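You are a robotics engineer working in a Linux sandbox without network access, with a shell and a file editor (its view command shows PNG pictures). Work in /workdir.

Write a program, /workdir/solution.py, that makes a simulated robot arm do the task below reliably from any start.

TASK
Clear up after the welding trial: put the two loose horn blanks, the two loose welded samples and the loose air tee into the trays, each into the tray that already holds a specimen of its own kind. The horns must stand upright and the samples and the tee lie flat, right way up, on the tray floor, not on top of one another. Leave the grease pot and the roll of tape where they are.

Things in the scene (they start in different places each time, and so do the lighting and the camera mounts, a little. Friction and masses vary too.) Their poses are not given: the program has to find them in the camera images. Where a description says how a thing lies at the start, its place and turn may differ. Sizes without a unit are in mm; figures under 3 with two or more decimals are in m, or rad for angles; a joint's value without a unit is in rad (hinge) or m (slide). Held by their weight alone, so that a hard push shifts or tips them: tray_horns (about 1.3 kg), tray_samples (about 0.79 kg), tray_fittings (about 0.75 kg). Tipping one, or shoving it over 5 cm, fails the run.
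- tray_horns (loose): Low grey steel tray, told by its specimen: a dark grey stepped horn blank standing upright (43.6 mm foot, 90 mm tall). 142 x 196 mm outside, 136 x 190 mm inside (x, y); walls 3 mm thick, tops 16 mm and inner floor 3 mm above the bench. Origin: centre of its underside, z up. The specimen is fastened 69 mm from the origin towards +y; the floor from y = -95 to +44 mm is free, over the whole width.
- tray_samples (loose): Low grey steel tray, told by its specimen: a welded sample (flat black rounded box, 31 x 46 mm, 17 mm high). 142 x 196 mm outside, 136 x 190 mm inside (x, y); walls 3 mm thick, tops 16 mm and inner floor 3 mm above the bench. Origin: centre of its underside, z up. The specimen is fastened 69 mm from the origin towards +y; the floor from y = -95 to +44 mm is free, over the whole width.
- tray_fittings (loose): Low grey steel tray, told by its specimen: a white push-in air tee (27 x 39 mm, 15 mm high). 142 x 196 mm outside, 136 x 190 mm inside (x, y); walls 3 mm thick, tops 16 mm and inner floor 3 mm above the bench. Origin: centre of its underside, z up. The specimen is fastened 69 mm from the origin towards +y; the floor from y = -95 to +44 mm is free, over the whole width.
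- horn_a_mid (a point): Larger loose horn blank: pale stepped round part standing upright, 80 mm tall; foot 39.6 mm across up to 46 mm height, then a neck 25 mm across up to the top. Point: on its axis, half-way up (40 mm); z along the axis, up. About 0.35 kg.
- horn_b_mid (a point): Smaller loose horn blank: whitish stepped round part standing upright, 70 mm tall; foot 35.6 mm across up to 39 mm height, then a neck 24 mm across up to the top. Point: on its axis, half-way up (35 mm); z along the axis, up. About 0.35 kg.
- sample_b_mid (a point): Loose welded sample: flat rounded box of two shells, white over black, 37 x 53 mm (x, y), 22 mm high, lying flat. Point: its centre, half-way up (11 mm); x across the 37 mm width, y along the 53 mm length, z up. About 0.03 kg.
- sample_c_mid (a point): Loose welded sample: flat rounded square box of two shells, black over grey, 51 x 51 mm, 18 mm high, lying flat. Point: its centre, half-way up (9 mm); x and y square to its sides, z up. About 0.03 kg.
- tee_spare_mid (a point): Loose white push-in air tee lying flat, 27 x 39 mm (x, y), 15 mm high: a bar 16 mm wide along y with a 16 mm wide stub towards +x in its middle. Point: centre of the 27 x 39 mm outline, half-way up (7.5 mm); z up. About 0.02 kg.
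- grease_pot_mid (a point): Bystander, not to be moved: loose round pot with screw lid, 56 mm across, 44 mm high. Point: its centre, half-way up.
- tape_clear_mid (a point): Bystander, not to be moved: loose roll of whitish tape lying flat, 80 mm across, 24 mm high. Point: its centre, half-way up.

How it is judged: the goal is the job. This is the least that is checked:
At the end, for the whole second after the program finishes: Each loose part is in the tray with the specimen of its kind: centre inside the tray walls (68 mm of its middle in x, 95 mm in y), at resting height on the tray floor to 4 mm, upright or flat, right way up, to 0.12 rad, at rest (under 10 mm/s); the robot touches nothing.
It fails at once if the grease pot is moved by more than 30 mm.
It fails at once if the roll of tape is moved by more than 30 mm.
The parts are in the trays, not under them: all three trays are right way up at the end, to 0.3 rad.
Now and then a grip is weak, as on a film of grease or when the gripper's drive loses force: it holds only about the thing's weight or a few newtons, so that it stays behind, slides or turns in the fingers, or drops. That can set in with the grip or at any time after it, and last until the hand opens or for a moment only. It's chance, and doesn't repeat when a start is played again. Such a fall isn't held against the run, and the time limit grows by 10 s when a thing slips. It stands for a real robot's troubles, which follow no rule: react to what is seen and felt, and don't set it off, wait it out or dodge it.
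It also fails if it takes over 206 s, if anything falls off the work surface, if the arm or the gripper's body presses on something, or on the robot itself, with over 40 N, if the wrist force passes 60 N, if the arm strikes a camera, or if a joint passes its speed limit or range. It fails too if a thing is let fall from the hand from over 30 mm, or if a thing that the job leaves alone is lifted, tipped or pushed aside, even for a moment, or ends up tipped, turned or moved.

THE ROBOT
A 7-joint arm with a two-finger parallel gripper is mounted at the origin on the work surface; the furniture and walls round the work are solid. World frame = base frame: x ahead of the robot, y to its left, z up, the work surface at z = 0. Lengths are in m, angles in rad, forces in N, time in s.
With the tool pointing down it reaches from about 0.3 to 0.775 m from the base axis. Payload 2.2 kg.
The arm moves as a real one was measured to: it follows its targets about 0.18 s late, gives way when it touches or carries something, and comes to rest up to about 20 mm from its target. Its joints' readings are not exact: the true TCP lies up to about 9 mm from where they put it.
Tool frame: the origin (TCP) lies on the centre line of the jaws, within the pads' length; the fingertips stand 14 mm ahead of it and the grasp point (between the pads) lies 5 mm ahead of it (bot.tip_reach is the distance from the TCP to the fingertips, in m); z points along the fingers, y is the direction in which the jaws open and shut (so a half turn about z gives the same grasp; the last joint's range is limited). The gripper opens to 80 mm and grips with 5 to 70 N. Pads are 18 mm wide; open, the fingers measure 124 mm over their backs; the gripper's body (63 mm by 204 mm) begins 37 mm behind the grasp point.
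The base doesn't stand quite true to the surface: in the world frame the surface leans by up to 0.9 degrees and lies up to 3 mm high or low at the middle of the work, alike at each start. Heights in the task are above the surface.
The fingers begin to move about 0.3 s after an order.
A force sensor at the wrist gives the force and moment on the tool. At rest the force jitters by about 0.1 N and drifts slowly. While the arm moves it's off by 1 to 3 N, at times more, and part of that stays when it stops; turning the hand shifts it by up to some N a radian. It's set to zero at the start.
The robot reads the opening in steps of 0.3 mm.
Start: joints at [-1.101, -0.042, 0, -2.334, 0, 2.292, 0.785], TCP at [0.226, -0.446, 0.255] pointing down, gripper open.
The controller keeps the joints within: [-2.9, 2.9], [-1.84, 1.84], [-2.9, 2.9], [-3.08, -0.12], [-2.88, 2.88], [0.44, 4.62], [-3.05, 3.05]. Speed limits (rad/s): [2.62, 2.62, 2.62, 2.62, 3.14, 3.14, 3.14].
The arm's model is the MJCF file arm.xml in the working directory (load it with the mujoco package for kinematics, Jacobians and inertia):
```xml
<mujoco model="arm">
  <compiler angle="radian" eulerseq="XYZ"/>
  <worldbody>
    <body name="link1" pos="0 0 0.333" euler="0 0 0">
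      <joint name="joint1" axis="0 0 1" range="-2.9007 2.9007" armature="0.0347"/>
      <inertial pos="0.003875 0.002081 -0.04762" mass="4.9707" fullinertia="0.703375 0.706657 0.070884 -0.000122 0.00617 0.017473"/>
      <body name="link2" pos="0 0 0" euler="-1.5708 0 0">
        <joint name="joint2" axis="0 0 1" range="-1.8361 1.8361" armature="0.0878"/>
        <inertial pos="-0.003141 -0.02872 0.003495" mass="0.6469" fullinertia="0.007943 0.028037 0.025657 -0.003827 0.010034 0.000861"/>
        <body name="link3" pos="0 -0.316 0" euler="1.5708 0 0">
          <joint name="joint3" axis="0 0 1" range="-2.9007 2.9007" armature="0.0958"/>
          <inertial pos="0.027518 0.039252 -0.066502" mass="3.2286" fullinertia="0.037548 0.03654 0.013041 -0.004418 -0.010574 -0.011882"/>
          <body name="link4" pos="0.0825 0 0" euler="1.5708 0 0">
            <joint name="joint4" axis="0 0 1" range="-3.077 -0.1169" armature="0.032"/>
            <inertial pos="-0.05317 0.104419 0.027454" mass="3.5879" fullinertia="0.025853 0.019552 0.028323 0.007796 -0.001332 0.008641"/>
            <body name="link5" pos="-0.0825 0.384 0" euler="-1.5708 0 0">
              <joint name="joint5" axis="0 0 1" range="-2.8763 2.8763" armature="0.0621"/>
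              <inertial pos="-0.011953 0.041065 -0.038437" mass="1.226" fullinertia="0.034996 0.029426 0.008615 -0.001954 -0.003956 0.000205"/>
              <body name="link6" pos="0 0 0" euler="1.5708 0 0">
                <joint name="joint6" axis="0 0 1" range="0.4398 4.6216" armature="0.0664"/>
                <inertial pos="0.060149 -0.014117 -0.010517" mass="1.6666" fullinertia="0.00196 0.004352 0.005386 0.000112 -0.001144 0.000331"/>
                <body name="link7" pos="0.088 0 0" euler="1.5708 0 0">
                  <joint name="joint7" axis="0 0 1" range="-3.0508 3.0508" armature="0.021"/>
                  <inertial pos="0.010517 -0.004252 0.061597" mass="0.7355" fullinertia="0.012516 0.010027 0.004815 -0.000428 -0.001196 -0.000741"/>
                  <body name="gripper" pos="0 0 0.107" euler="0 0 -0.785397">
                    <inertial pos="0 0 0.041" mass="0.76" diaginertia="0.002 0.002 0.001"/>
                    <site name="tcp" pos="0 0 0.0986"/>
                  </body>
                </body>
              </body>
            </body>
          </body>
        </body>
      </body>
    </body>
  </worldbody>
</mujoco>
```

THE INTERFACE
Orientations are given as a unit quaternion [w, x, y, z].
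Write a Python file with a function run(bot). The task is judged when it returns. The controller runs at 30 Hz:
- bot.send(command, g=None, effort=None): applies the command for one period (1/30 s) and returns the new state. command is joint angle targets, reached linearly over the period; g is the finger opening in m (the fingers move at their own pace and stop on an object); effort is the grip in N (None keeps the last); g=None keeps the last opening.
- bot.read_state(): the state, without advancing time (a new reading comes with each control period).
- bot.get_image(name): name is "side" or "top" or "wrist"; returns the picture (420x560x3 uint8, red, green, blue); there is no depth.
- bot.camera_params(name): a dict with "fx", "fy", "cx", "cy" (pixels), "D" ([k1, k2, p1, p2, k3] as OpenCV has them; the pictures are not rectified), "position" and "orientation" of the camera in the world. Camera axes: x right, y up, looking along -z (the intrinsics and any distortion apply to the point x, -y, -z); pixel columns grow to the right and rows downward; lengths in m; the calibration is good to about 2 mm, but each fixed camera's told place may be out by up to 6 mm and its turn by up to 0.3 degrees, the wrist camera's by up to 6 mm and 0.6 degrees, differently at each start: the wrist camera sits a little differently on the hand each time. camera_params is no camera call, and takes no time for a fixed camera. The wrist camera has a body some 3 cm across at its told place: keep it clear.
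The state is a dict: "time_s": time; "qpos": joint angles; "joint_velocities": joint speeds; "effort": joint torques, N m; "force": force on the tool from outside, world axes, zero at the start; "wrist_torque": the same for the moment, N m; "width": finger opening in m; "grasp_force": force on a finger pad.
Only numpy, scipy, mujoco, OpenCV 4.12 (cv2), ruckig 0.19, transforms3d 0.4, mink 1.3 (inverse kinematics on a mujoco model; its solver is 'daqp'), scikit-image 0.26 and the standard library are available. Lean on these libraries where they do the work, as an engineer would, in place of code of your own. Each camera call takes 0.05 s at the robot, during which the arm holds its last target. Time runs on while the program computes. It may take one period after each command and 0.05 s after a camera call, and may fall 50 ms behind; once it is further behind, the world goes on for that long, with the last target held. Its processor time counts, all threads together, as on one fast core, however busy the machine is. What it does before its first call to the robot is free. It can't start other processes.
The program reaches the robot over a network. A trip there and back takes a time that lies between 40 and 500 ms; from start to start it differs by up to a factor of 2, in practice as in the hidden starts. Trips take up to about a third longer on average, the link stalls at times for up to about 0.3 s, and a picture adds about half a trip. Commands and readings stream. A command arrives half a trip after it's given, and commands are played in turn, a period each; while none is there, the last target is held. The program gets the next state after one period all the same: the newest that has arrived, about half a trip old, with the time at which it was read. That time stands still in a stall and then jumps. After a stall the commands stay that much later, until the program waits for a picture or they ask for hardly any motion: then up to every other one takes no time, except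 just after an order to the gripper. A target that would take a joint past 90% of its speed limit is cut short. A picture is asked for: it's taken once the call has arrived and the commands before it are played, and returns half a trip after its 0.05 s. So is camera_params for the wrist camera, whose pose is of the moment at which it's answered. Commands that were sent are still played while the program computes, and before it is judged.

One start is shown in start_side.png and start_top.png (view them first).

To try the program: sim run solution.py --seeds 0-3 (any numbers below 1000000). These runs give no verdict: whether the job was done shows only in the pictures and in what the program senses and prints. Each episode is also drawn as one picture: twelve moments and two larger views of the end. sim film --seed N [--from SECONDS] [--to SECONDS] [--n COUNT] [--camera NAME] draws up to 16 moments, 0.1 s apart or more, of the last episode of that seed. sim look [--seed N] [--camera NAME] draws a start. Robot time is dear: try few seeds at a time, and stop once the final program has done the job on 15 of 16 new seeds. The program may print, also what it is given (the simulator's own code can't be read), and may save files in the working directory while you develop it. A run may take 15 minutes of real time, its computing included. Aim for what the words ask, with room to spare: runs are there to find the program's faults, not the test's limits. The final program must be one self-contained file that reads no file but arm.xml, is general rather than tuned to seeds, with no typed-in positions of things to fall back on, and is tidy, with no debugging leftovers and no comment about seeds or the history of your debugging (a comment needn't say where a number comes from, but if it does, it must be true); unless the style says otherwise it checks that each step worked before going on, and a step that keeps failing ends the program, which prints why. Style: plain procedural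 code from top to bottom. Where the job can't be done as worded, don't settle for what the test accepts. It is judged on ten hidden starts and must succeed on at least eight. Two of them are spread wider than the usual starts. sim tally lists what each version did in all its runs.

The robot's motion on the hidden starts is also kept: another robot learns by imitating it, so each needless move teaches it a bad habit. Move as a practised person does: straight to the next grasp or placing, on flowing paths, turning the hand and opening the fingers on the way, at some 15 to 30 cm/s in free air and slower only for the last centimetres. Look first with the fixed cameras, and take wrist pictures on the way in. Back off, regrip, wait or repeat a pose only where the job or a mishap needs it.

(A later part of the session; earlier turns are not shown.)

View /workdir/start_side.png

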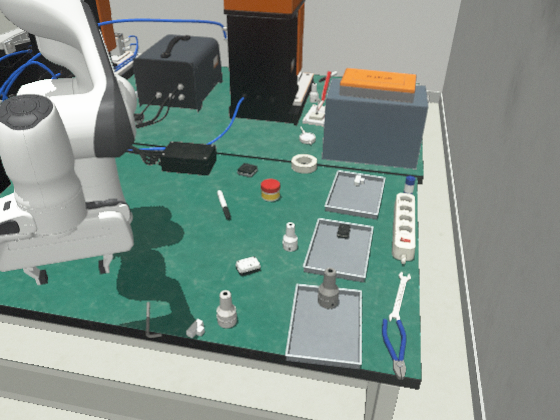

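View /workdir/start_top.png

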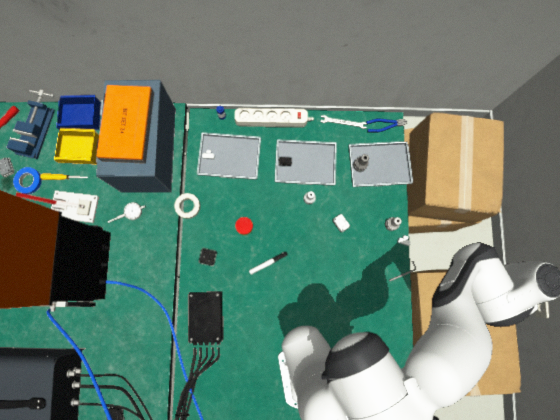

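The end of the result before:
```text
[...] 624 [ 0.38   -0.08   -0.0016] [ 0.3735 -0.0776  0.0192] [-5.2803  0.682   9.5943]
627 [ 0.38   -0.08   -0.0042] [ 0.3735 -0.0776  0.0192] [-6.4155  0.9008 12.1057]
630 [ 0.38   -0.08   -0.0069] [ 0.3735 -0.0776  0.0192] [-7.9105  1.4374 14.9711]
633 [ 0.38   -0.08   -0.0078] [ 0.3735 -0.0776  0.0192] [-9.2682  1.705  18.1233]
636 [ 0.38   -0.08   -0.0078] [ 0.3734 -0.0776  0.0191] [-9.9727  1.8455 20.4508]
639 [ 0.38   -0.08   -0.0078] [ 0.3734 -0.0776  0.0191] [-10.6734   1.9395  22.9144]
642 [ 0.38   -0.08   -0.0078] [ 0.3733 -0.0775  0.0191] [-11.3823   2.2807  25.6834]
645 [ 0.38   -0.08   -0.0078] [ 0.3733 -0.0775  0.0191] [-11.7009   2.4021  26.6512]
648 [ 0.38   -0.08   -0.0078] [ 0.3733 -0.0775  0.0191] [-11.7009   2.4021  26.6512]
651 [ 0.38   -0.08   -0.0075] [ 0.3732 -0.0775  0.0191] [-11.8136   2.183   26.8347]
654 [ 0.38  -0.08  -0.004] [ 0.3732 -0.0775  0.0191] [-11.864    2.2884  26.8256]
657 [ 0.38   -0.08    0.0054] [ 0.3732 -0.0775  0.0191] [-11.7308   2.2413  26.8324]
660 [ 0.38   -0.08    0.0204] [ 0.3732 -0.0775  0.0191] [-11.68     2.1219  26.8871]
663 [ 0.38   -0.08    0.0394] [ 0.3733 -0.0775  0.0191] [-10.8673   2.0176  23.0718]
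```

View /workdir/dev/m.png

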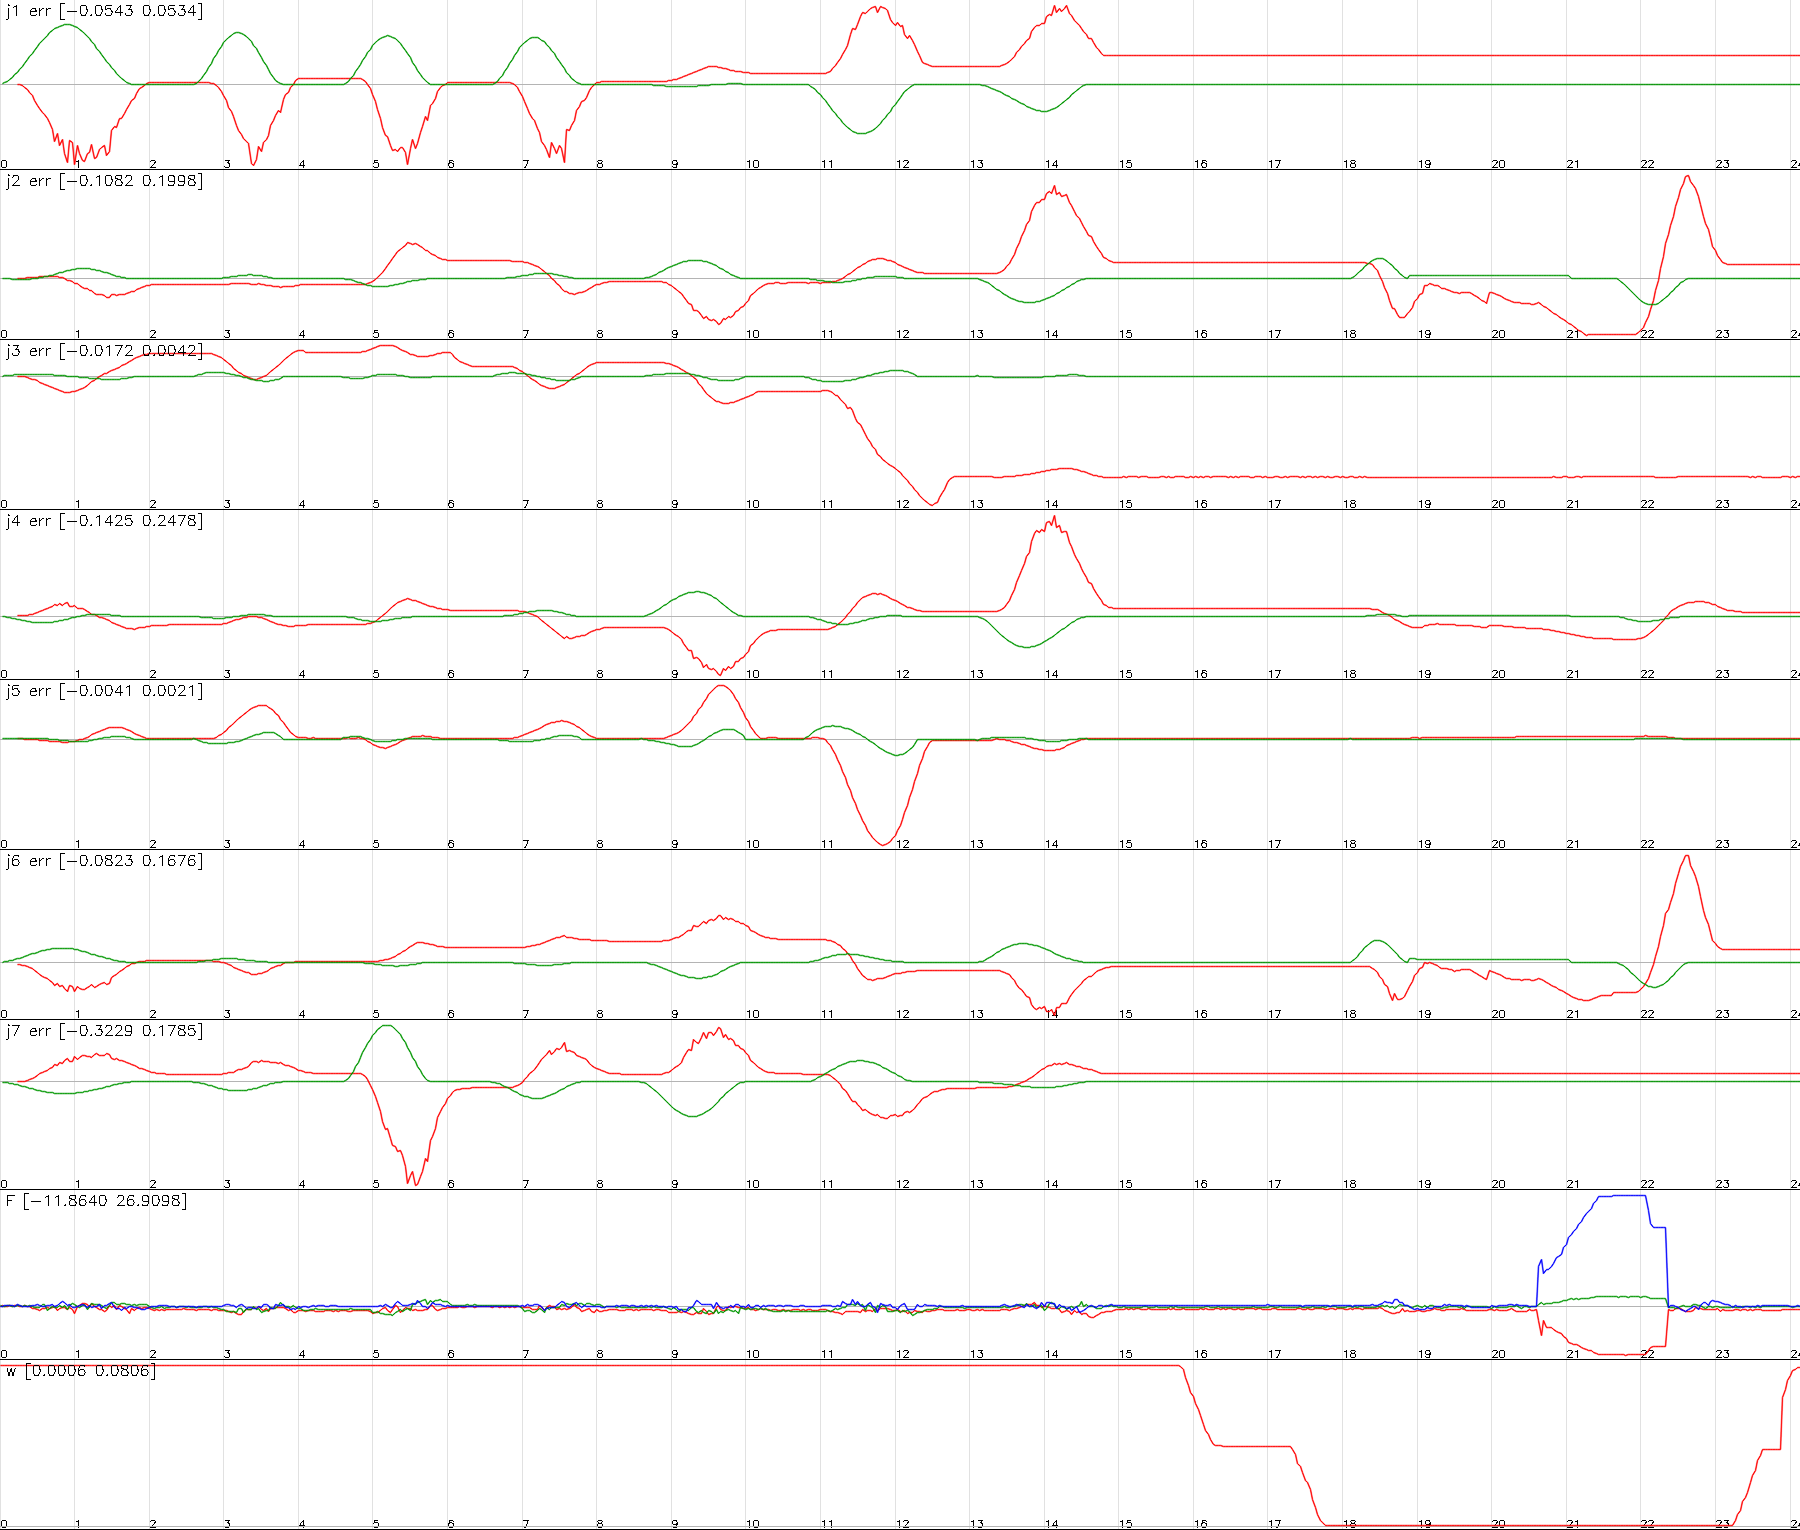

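```bash
cd /workdir; cat > dev/an2.py <<'E'
import sys; sys.path.insert(0,'dev')
from exp1 import *; from plot import plot
np.set_printoptions(precision=3,suppress=True,linewidth=200)
log,shots,top=pickle.load(open('data/exp_0.pkl','rb'))
def jac(q):
    J=np.zeros((6,7)); fk(q); mujoco.mj_comPos(M,D); mujoco.mj_jacSite(M,D,J[:3],J[3:],0); return J
Kq=np.diag([40,30,50,25,35,25,10.]);Kx=np.diag([750,750,750,15,15,15.])
for im,s,c,n in shots[1:]:
    J=jac(s['qpos']); e=log[n-1][0]-s['qpos']
    D.qvel[:]=0; mujoco.mj_forward(M,D)
    print('Ke',(Kq+J.T@Kx@J)@e+J[:3].T@s['force']*(s['force'][2]>5),'eff-g',s['effort']-D.qfrc_bias)
t=np.array([s['time_s'] for _,s in log]);qc=np.array([q for q,_ in log]);q=np.array([s['qpos'] for _,s in log]); v=np.array([s['joint_velocities'] for _,s in log])
E=[]
for _,s in log:
    D.qpos[:]=s['qpos']; D.qvel[:]=s['joint_velocities']; mujoco.mj_forward(M,D); E.append(s['effort']-D.qfrc_bias)
E=np.array(E)[:600]; i=np.arange(600)/30
plot([(f'j{j+1}',[(i,E[:,j]),(i,v[:600,j])]) for j in range(7)],H=170)
E
python dev/an2.py
```

View /workdir/dev/m.png

```text
Ke [-0.458 -1.563 -0.611  3.934 -0.308  1.356 -0.542] eff-g [-0.011 -0.297 -0.124  1.891 -0.27   0.351 -0.521]
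Ke [-1.145 -1.447 -1.245  3.801 -0.307  1.349 -0.541] eff-g [-0.468 -0.233 -0.497  1.82  -0.236  0.373 -0.51 ]
Ke [-0.803 -3.331 -0.835 -0.061  0.236 -0.858  0.478] eff-g [-0.572 -2.319 -0.568 -0.021  0.283 -0.596  0.511]
Ke [-0.501 -1.697 -0.556  3.206 -0.309 -0.026 -0.543] eff-g [-0.174 -0.457 -0.178  1.864 -0.244 -0.7   -0.513]
Ke [-1.716 -2.559 -1.356  3.377 -0.424 -0.125 -0.541] eff-g [-0.957 -0.959 -0.478  2.008 -0.241 -0.736 -0.513]
Ke [-0.171 -1.765  1.081  0.547  0.357  0.564  0.48 ] eff-g [-0.568 -1.017  0.707  0.025  0.292  0.392  0.508]
Ke [-1.076 -2.822  0.355  0.51  -0.262  0.535 -0.543] eff-g [-0.758 -1.905  0.685 -0.126 -0.245  0.406 -0.509]
Ke [-1.075 -2.821  0.355  0.508 -0.262  0.534 -0.543] eff-g [-0.759 -1.905  0.681 -0.124 -0.233  0.403 -0.514]
Ke [-1.075 -2.821  0.355  0.509 -0.263  0.534 -0.543] eff-g [-0.75  -1.915  0.678 -0.126 -0.233  0.402 -0.507]
Ke [-0.977  2.259  0.344 -0.56  -0.188  0.609 -0.537] eff-g [-0.658  6.554  0.777  0.963 -0.26   0.52  -0.498]
```

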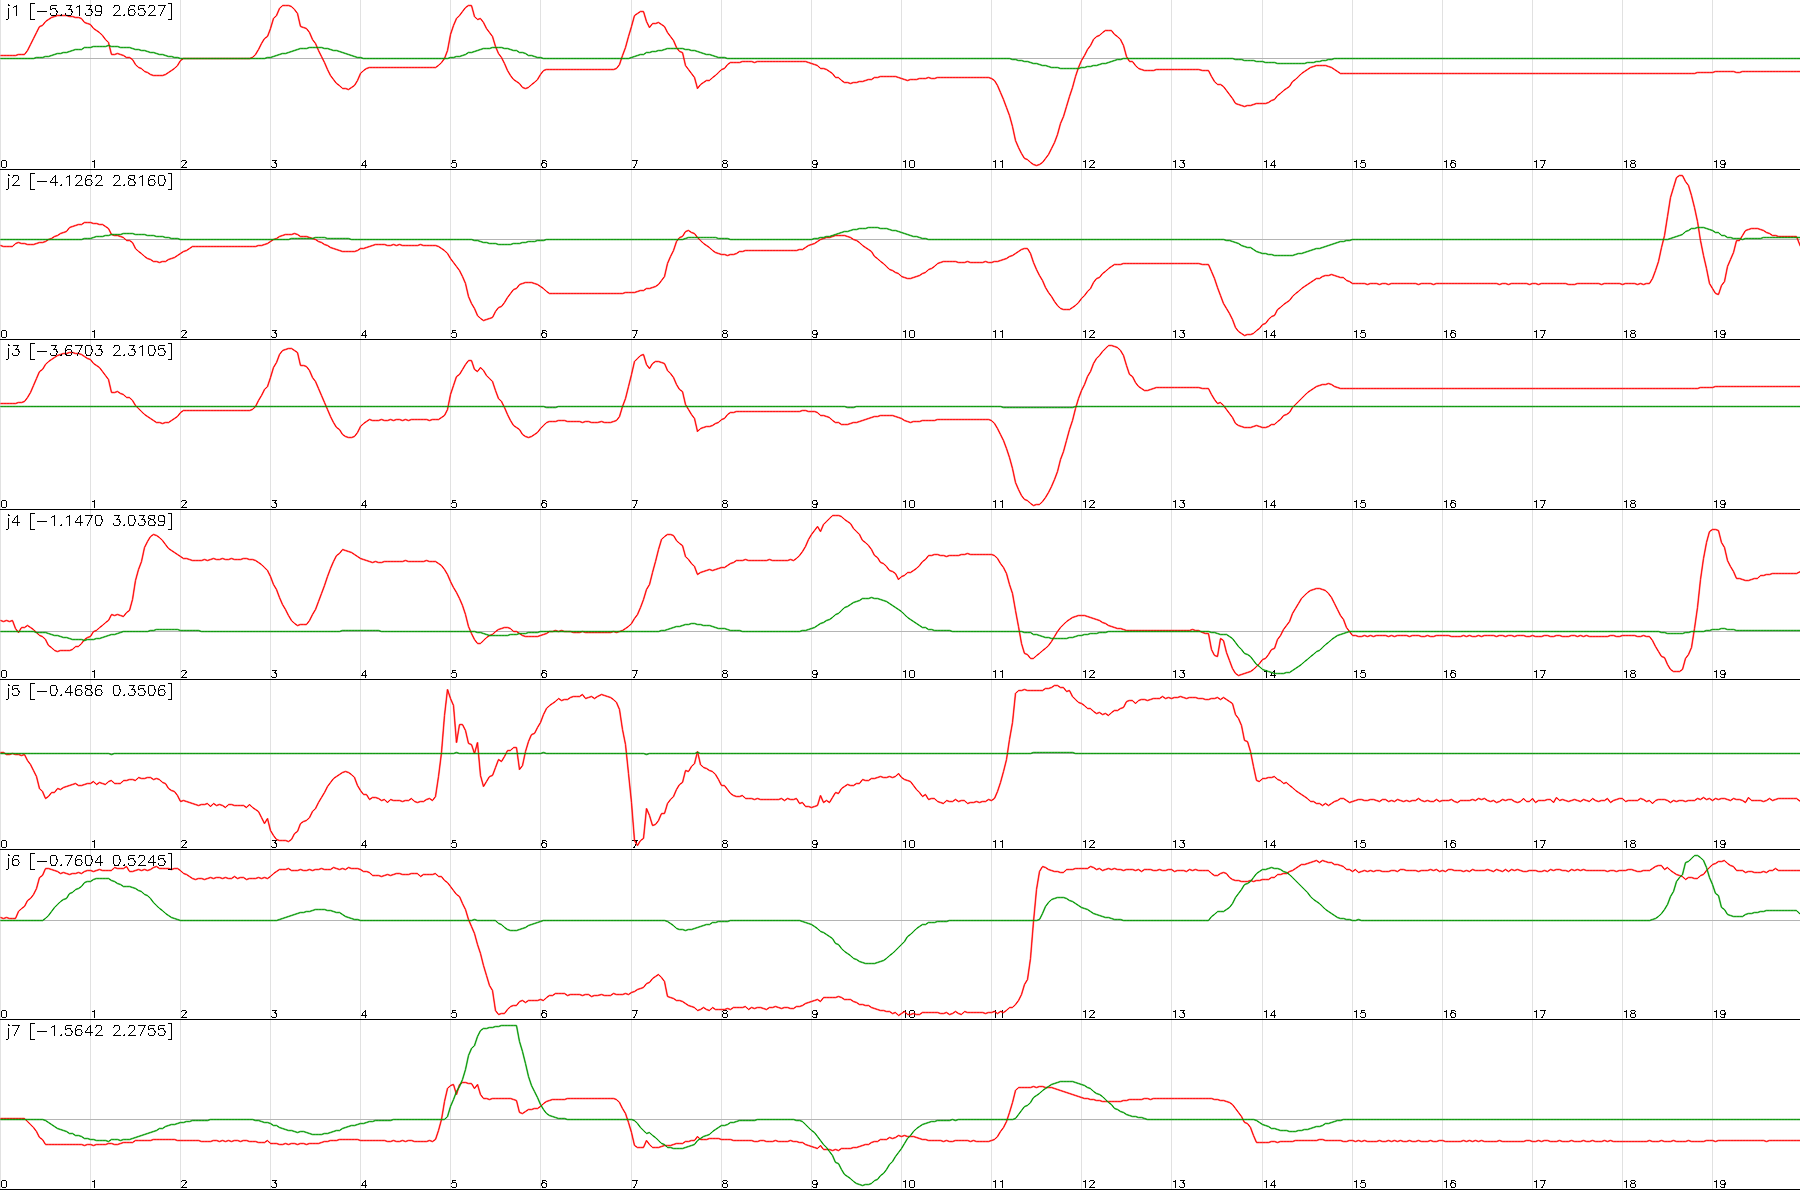

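```bash
cd /workdir; cat > dev/an3.py <<'E'
import sys; sys.path.insert(0,'dev')
from exp1 import *; from plot import plot
from scipy.optimize import least_squares
np.set_printoptions(precision=3,suppress=True,linewidth=200)
log,shots,top=pickle.load(open('data/exp_0.pkl','rb'))
def jac(q,off):
    J=np.zeros((6,7)); p,R=fk(q); mujoco.mj_comPos(M,D); mujoco.mj_jac(M,D,J[:3],J[3:],p+R[:,2]*off,8); return J
def res(x):
  r=[]
  for im,s,c,n in shots[1:8]+shots[-1:]:
    J=jac(s['qpos'],x[9]); e=log[n-1][0]-s['qpos']
    D.qvel[:]=0; mujoco.mj_forward(M,D)
    r.append((np.diag(x[:7])+J.T@np.diag([x[7]]*3+[x[8]]*3)@J)@e-(s['effort']-D.qfrc_bias))
  return np.array(r[:-1]).ravel() if 0 else np.array(r).ravel()
o=least_squares(res,[40,30,50,25,35,25,10,400,15,0],loss='soft_l1',f_scale=.05); print(o.x); print(o.fun.reshape(-1,7))
E
python dev/an3.py
```

```text
[ 36.722  32.167  55.581  25.97  504.366  25.227   9.718 373.283  14.248  -0.107]
[[-0.089 -0.016 -0.12  -0.025  0.03   0.015  0.001]
 [-0.029 -0.013 -0.059 -0.033  0.016  0.011 -0.009]
 [ 0.018 -0.132 -0.016  0.037 -0.03   0.079 -0.053]
 [ 0.037 -0.058 -0.001 -0.006 -0.001  0.04  -0.008]
 [ 0.092  0.03   0.03   0.     0.027  0.027 -0.007]
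 [-0.035 -0.095 -0.044  0.04   0.005  0.097 -0.048]
 [ 0.02  -0.16   0.025  0.031  0.019  0.078 -0.012]
 [-0.014 -0.037 -0.015  0.096 -0.015  0.087 -0.018]]
```

```bash
cd /workdir; cat > dev/an4.py <<'E'
import sys; sys.path.insert(0,'dev')
from exp1 import *; from plot import plot
from scipy.optimize import least_squares
np.set_printoptions(precision=3,suppress=True,linewidth=200)
log,shots,top=pickle.load(open('data/exp_0.pkl','rb'))
def jac(q,off=-.0986):
    J=np.zeros((6,7)); p,R=fk(q); mujoco.mj_comPos(M,D); mujoco.mj_jac(M,D,J[:3],J[3:],p+R[:,2]*off,8); return J
t=np.array([s['time_s'] for _,s in log]);qc=np.array([q for q,_ in log]);q=np.array([s['qpos'] for _,s in log]); v=np.array([s['joint_velocities'] for _,s in log])
E=[];Js=[];Ms=[]
for _,s in log:
    Js.append(jac(s['qpos']));D.qvel[:]=s['joint_velocities']; mujoco.mj_forward(M,D); E.append(s['effort']-D.qfrc_bias); m=np.zeros((7,7)); mujoco.mj_fullM(M,m,D.qM); Ms.append(m)
E=np.array(E);Js=np.array(Js);Ms=np.array(Ms)
b=[s[3] for s in shots[:8]]
def res(x):
  r=[]
  for k in range(7):
    I=np.arange(b[k],b[k+1]); t0=np.median(t[I]-I/30)
    c=np.stack([np.interp(t[I]-t0-x[18+k],I/30,qc[I,j]) for j in range(7)],1)
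    J=Js[I];JT=J.transpose(0,2,1)
    K=np.diag(x[:7])+JT@np.diag([x[7]]*3+[x[8]]*3)@J; Dm=np.diag(x[9:16])+JT@np.diag([x[16]]*3+[x[17]]*3)@J
    r.append((K@(c-q[I])[...,None]-Dm@v[I][...,None])[...,0]-E[I])
  return np.vstack(r).ravel()
o=least_squares(res,[40,30,50,25,35,25,10,400,15,4,6,5,5,3,2,1,37,2]+[.15]*7,loss='soft_l1',f_scale=.05,x_scale='jac'); print(o.x[:9],o.x[9:18],o.x[18:]); print(np.median(abs(o.fun.reshape(-1,7)),0))
u,I=np.unique(t[:600],return_index=True); a=np.gradient(v[I],u,axis=0); F=E[I]-(Ms[I]@a[...,None])[...,0]
for j in range(7):
    m=abs(v[I,j])>.02
    if m.sum()>10:
        A=np.c_[np.ones(m.sum()),np.sign(v[I,j][m]),v[I,j][m]]; o=least_squares(lambda x:A@x-F[m,j],[0,0,0],loss='soft_l1',f_scale=.05); print(j+1,o.x,np.median(abs(o.fun)))
E
python dev/an4.py
```

```text
Traceback (most recent call last):
  File "/workdir/dev/an4.py", line 11, in <module>
    Js.append(jac(s['qpos']));D.qvel[:]=s['joint_velocities']; mujoco.mj_forward(M,D); E.append(s['effort']-D.qfrc_bias); m=np.zeros((7,7)); mujoco.mj_fullM(M,m,D.qM); Ms.append(m)
                                                                                                                                             ~~~~~~~~~~~~~~~^^^^^^^^^^
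TypeError: mj_fullM(): incompatible function arguments. The following argument types are supported:
    1. (m: mujoco._structs.MjModel, d: mujoco._structs.MjData, dst: typing.Annotated[numpy.typing.NDArray[numpy.float64], "[m, n]", "flags.writeable", "flags.c_contiguous"]) -> None

Invoked with: <mujoco._structs.MjModel object at 0x7f1637f7ae30>, array([[0., 0., 0., 0., 0., 0., 0.],
       [0., 0., 0., 0., 0., 0., 0.],
       [0., 0., 0., 0., 0., 0., 0.],
       [0., 0., 0., 0., 0., 0., 0.],
       [0., 0., 0., 0., 0., 0., 0.],
       [0., 0., 0., 0., 0., 0., 0.],
       [0., 0., 0., 0., 0., 0., 0.]]), array([ 1.277,  1.846, -0.021,  1.269, -0.02 ,  1.157,  1.075, -0.013, -0.842, -0.012,  0.09 ,  0.022, -0.028, -0.012, -0.026,  0.123, -0.   ,  0.174,  0.002, -0.132,  0.002,  0.027, -0.002,  0.004,
       -0.002, -0.01 ,  0.001, -0.01 ])
```

```bash
cd /workdir; sed -i 's/mj_fullM(M,m,D.qM)/mj_fullM(M,D,m)/' dev/an4.py; python dev/an4.py
```

```text
[ 40.125  28.353  52.836  25.301  44.435  27.071  10.173 377.117  13.333] [ 4.893  5.744 -4.551  5.985  6.055  2.994  1.176 36.979  1.939] [0.194 0.189 0.194 0.203 0.183 0.188 0.236]
[0.069 0.063 0.07  0.05  0.038 0.032 0.033]
1 [-0.435  0.783  0.673] 0.12755574551083387
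2 [-1.342  1.226 -0.023] 0.20484523106428426
3 [-0.329  0.286 39.295] 0.057285748275254456
4 [0.927 0.947 0.331] 0.07498158108961919
6 [-0.149  0.549 -0.057] 0.011580848874111038
7 [-0.003  0.522  0.034] 0.029257845656646686
```

```bash
cd /workdir; python -c "
import cv2,numpy as np,pickle
log,shots,top=pickle.load(open('data/exp_0.pkl','rb'))
def z(i,x,y,w=150,h=130,f=4): return cv2.resize(shots[i][0][y:y+h,x:x+w,::-1],None,fx=f,fy=f,interpolation=cv2.INTER_CUBIC)
g=lambda a:(255*(a/255)**.6).astype('u1')
cv2.imwrite('dev/m.png',np.vstack([np.hstack([g(z(7,70,290)),g(z(7,390,290)),g(z(9,230,290))]),np.hstack([z(1,260,110),z(1,270,245),z(2,250,130)]),np.hstack([z(3,220,160),z(4,230,150),z(5,140,0)])]))
ims=[g(pickle.load(open(f'data/cap_{i}.pkl','rb'))['wrist'][270:,:,::-1]) for i in range(8)]
cv2.imwrite('dev/m2.png',cv2.resize(np.vstack([np.hstack(ims[i:i+2]) for i in (0,2,4,6)]),None,fx=1.5,fy=1.5))"
```

View /workdir/dev/m.png

View /workdir/dev/m2.png

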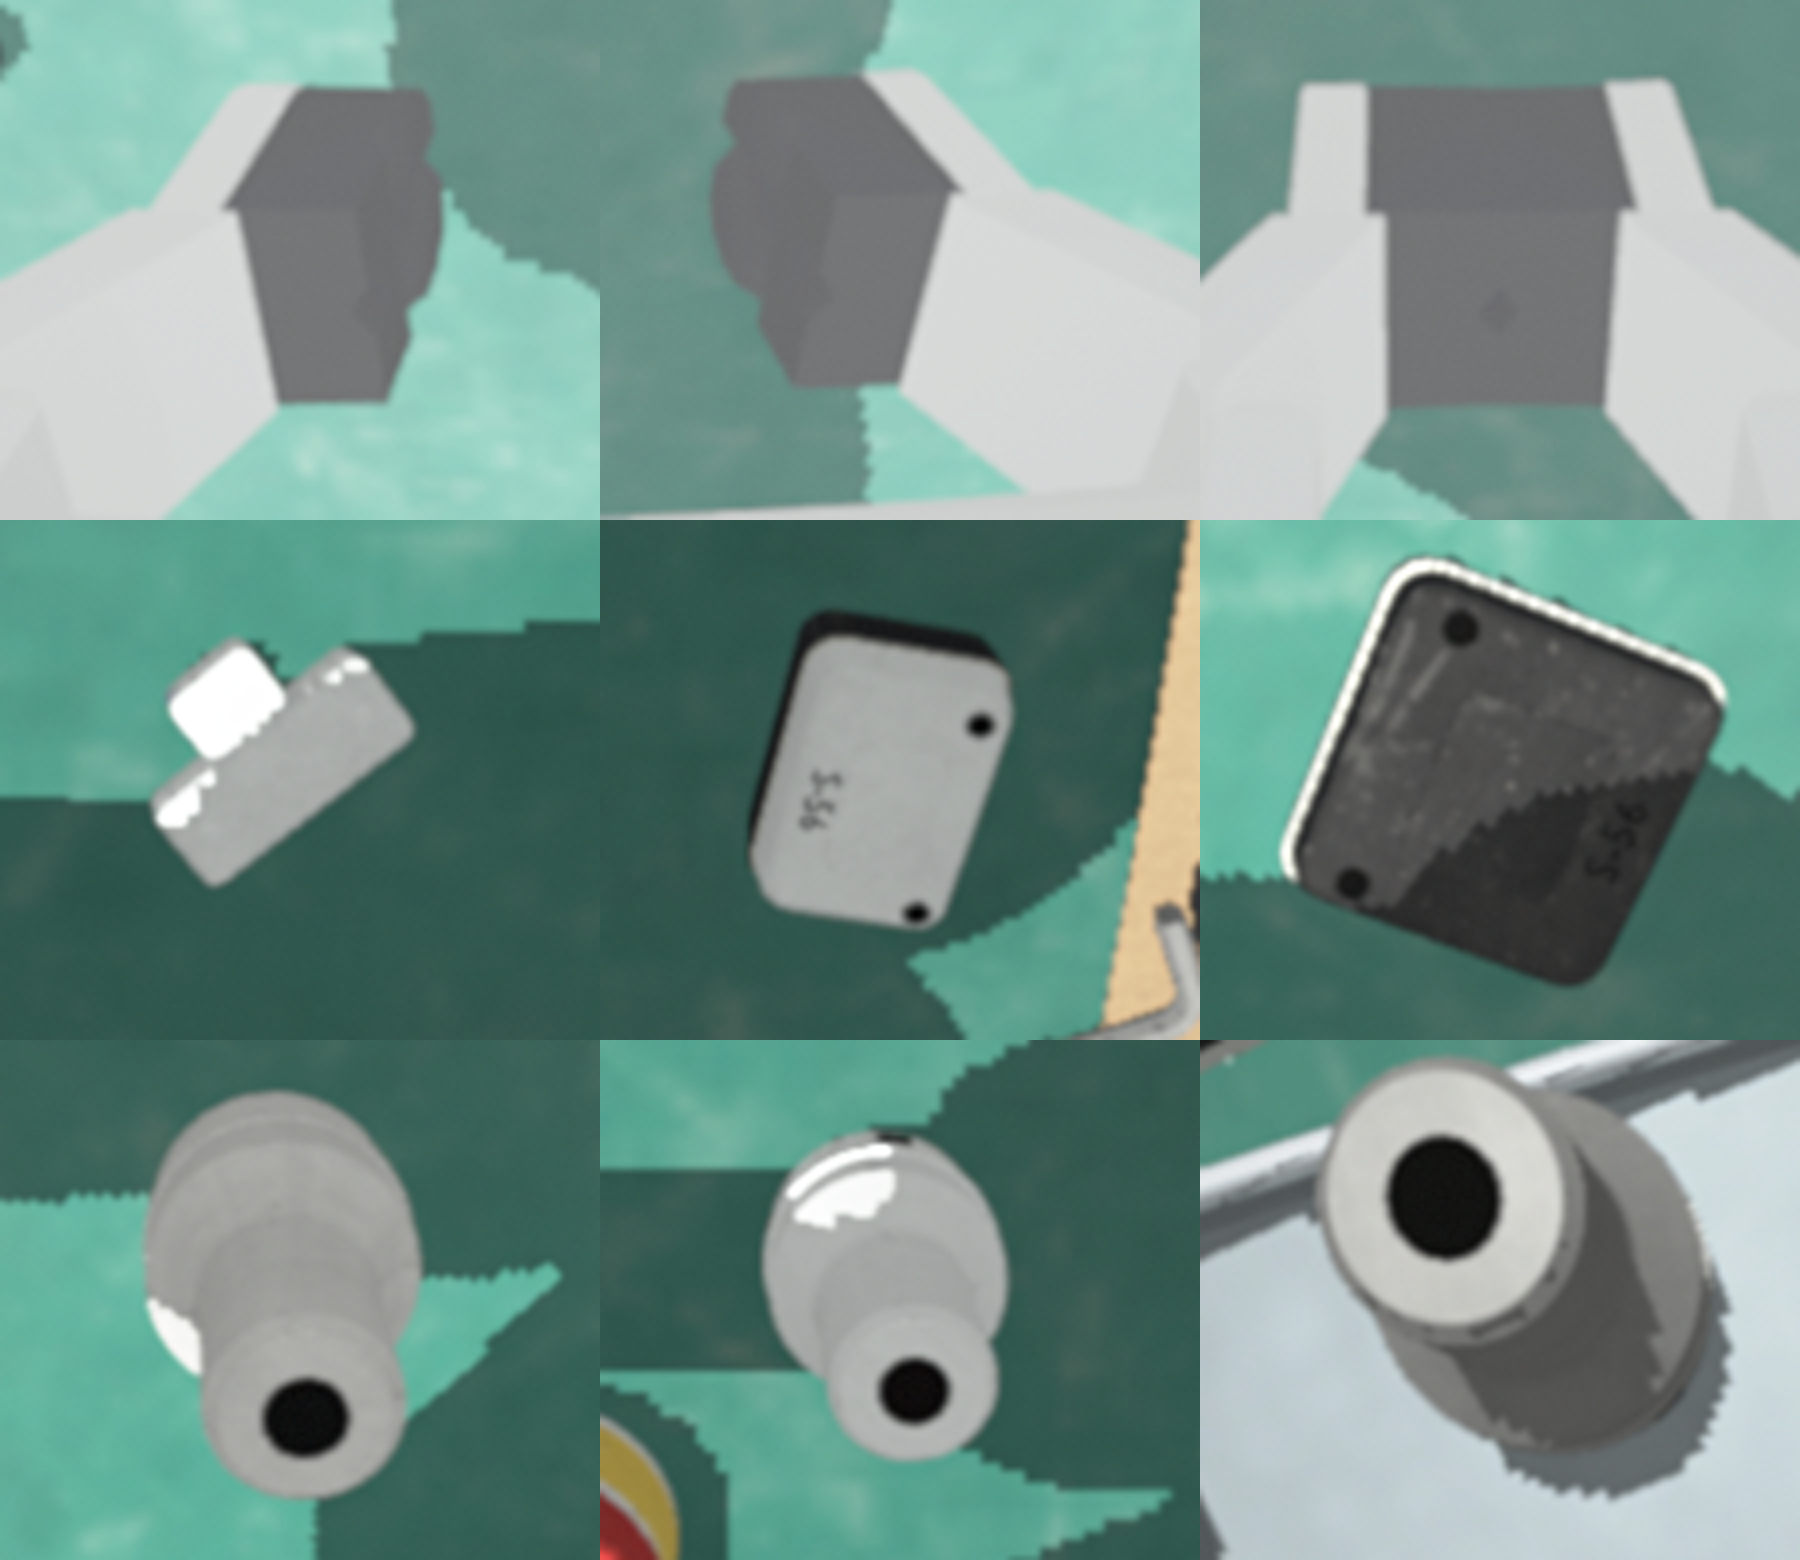

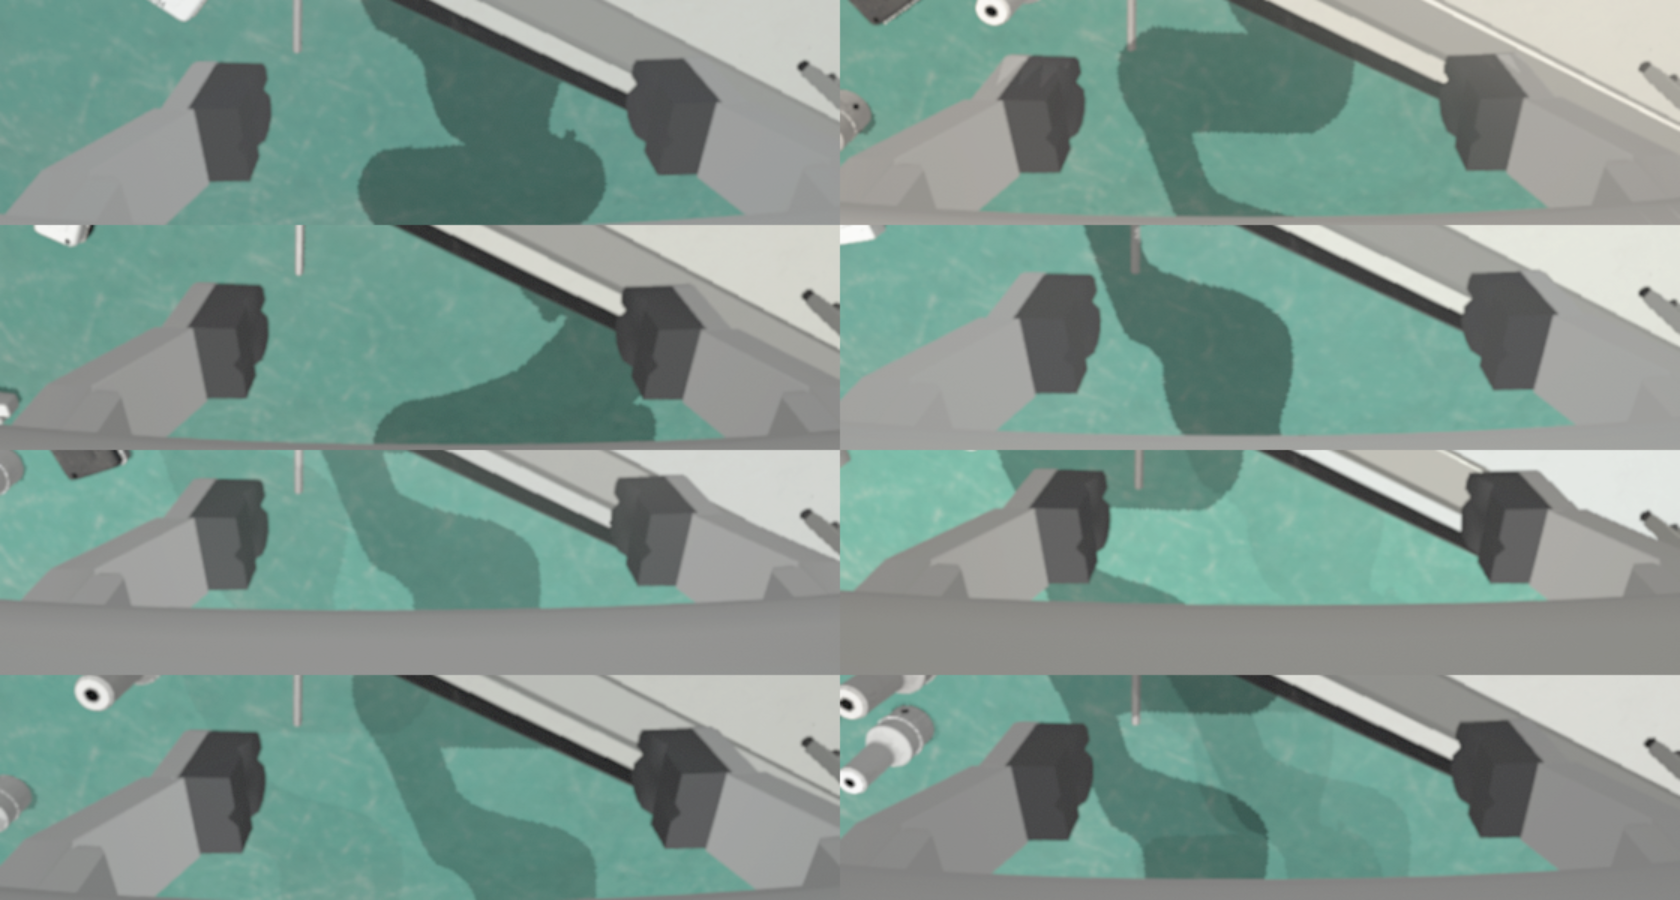

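```bash
cd /workdir; cat > dev/an5.py <<'E'
import sys; sys.path.insert(0,'dev')
from exp1 import *
from scipy.optimize import least_squares
np.set_printoptions(precision=2,suppress=True,linewidth=200)
log,shots,top=pickle.load(open('data/exp_0.pkl','rb'))
c=shots[7][2]; print(shots[7][1]['width'],shots[9][1]['width'])
R0=Ro.from_rotvec([2.0484,2.0508,.3299]).as_matrix()@np.diag([1,-1,-1]); p0=np.array([68,-4.7,-78.3])
obs=[(0,-1,80.6,145,312),(1,-1,80.6,126.2,342),(2,-1,80.6,140,391),(3,-1,80.6,167,390.5),(4,-1,80.6,177,312.5),
(0,1,80.6,455.75,309),(1,1,80.6,480.75,337.5),(2,1,80.6,465,386.2),(3,1,80.6,438.7,386.5),(4,1,80.6,423.5,310),
(0,-1,.6,272,311.2),(0,1,.6,331.2,310.5),(1,-1,.6,272,343),(1,1,.6,339,342),(2,-1,.6,277.5,392),(2,1,.6,331.2,391.2),
(5,-1,80.6,129.7,342.3),(5,1,80.6,477.2,338),(5,-1,.6,276.5,343.2),(5,1,.6,335,342.2)]
nom=np.array([[9,9,13.6],[9,9,-4.4],[-9,7.5,-4.4],[-9,0,-4.4],[9,0,13.6],[9,7.5,-4.4]])
def res(x):
    P=nom+x[6:].reshape(-1,3); r=[]
    R=Ro.from_rotvec(x[3:6]/57.3).as_matrix()@R0
    for k,s,w,u,v in obs:
        q=(np.array([P[k,0],s*(P[k,1]+w/2),P[k,2]])-p0-x[:3])@R; n=q[:2]/q[2]; n*=1+c['D'][0]*n@n
        r+=list(n*c['fx']+[c['cx'],c['cy']]-[u-.5,v-.5])
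    return np.r_[r,x[3:6]/.4*.4,(x[6:].reshape(-1,3)*[.5,.05,.5]).ravel()]
o=least_squares(res,np.zeros(24)); print(o.x[:6]); print(nom+o.x[6:].reshape(-1,3)); print(o.fun[:40])
E
python dev/an5.py
```

```text
0.08064 0.000576
[ 2.15 -2.79  2.36 -0.48  0.05  0.13]
[[ 8.68  9.02 11.34]
 [ 9.06  8.77 -3.4 ]
 [-8.11  7.45 -3.98]
 [-8.23 -0.4  -3.5 ]
 [ 7.4  -0.67 12.79]
 [ 9.19  7.6  -3.64]]
[ 0.07 -0.47 -0.09  0.06 -0.04 -0.03  0.02  0.03  0.15 -0.05 -0.31 -0.69  0.03  0.14 -0.04 -0.    0.02  0.05  0.15 -0.1  -0.1   0.49  0.24  0.57  0.1  -0.17 -0.   -0.   -0.16  0.05 -0.16  0.06  0.13
  0.06  0.2   0.02 -0.07 -0.16 -0.12  0.11]
```

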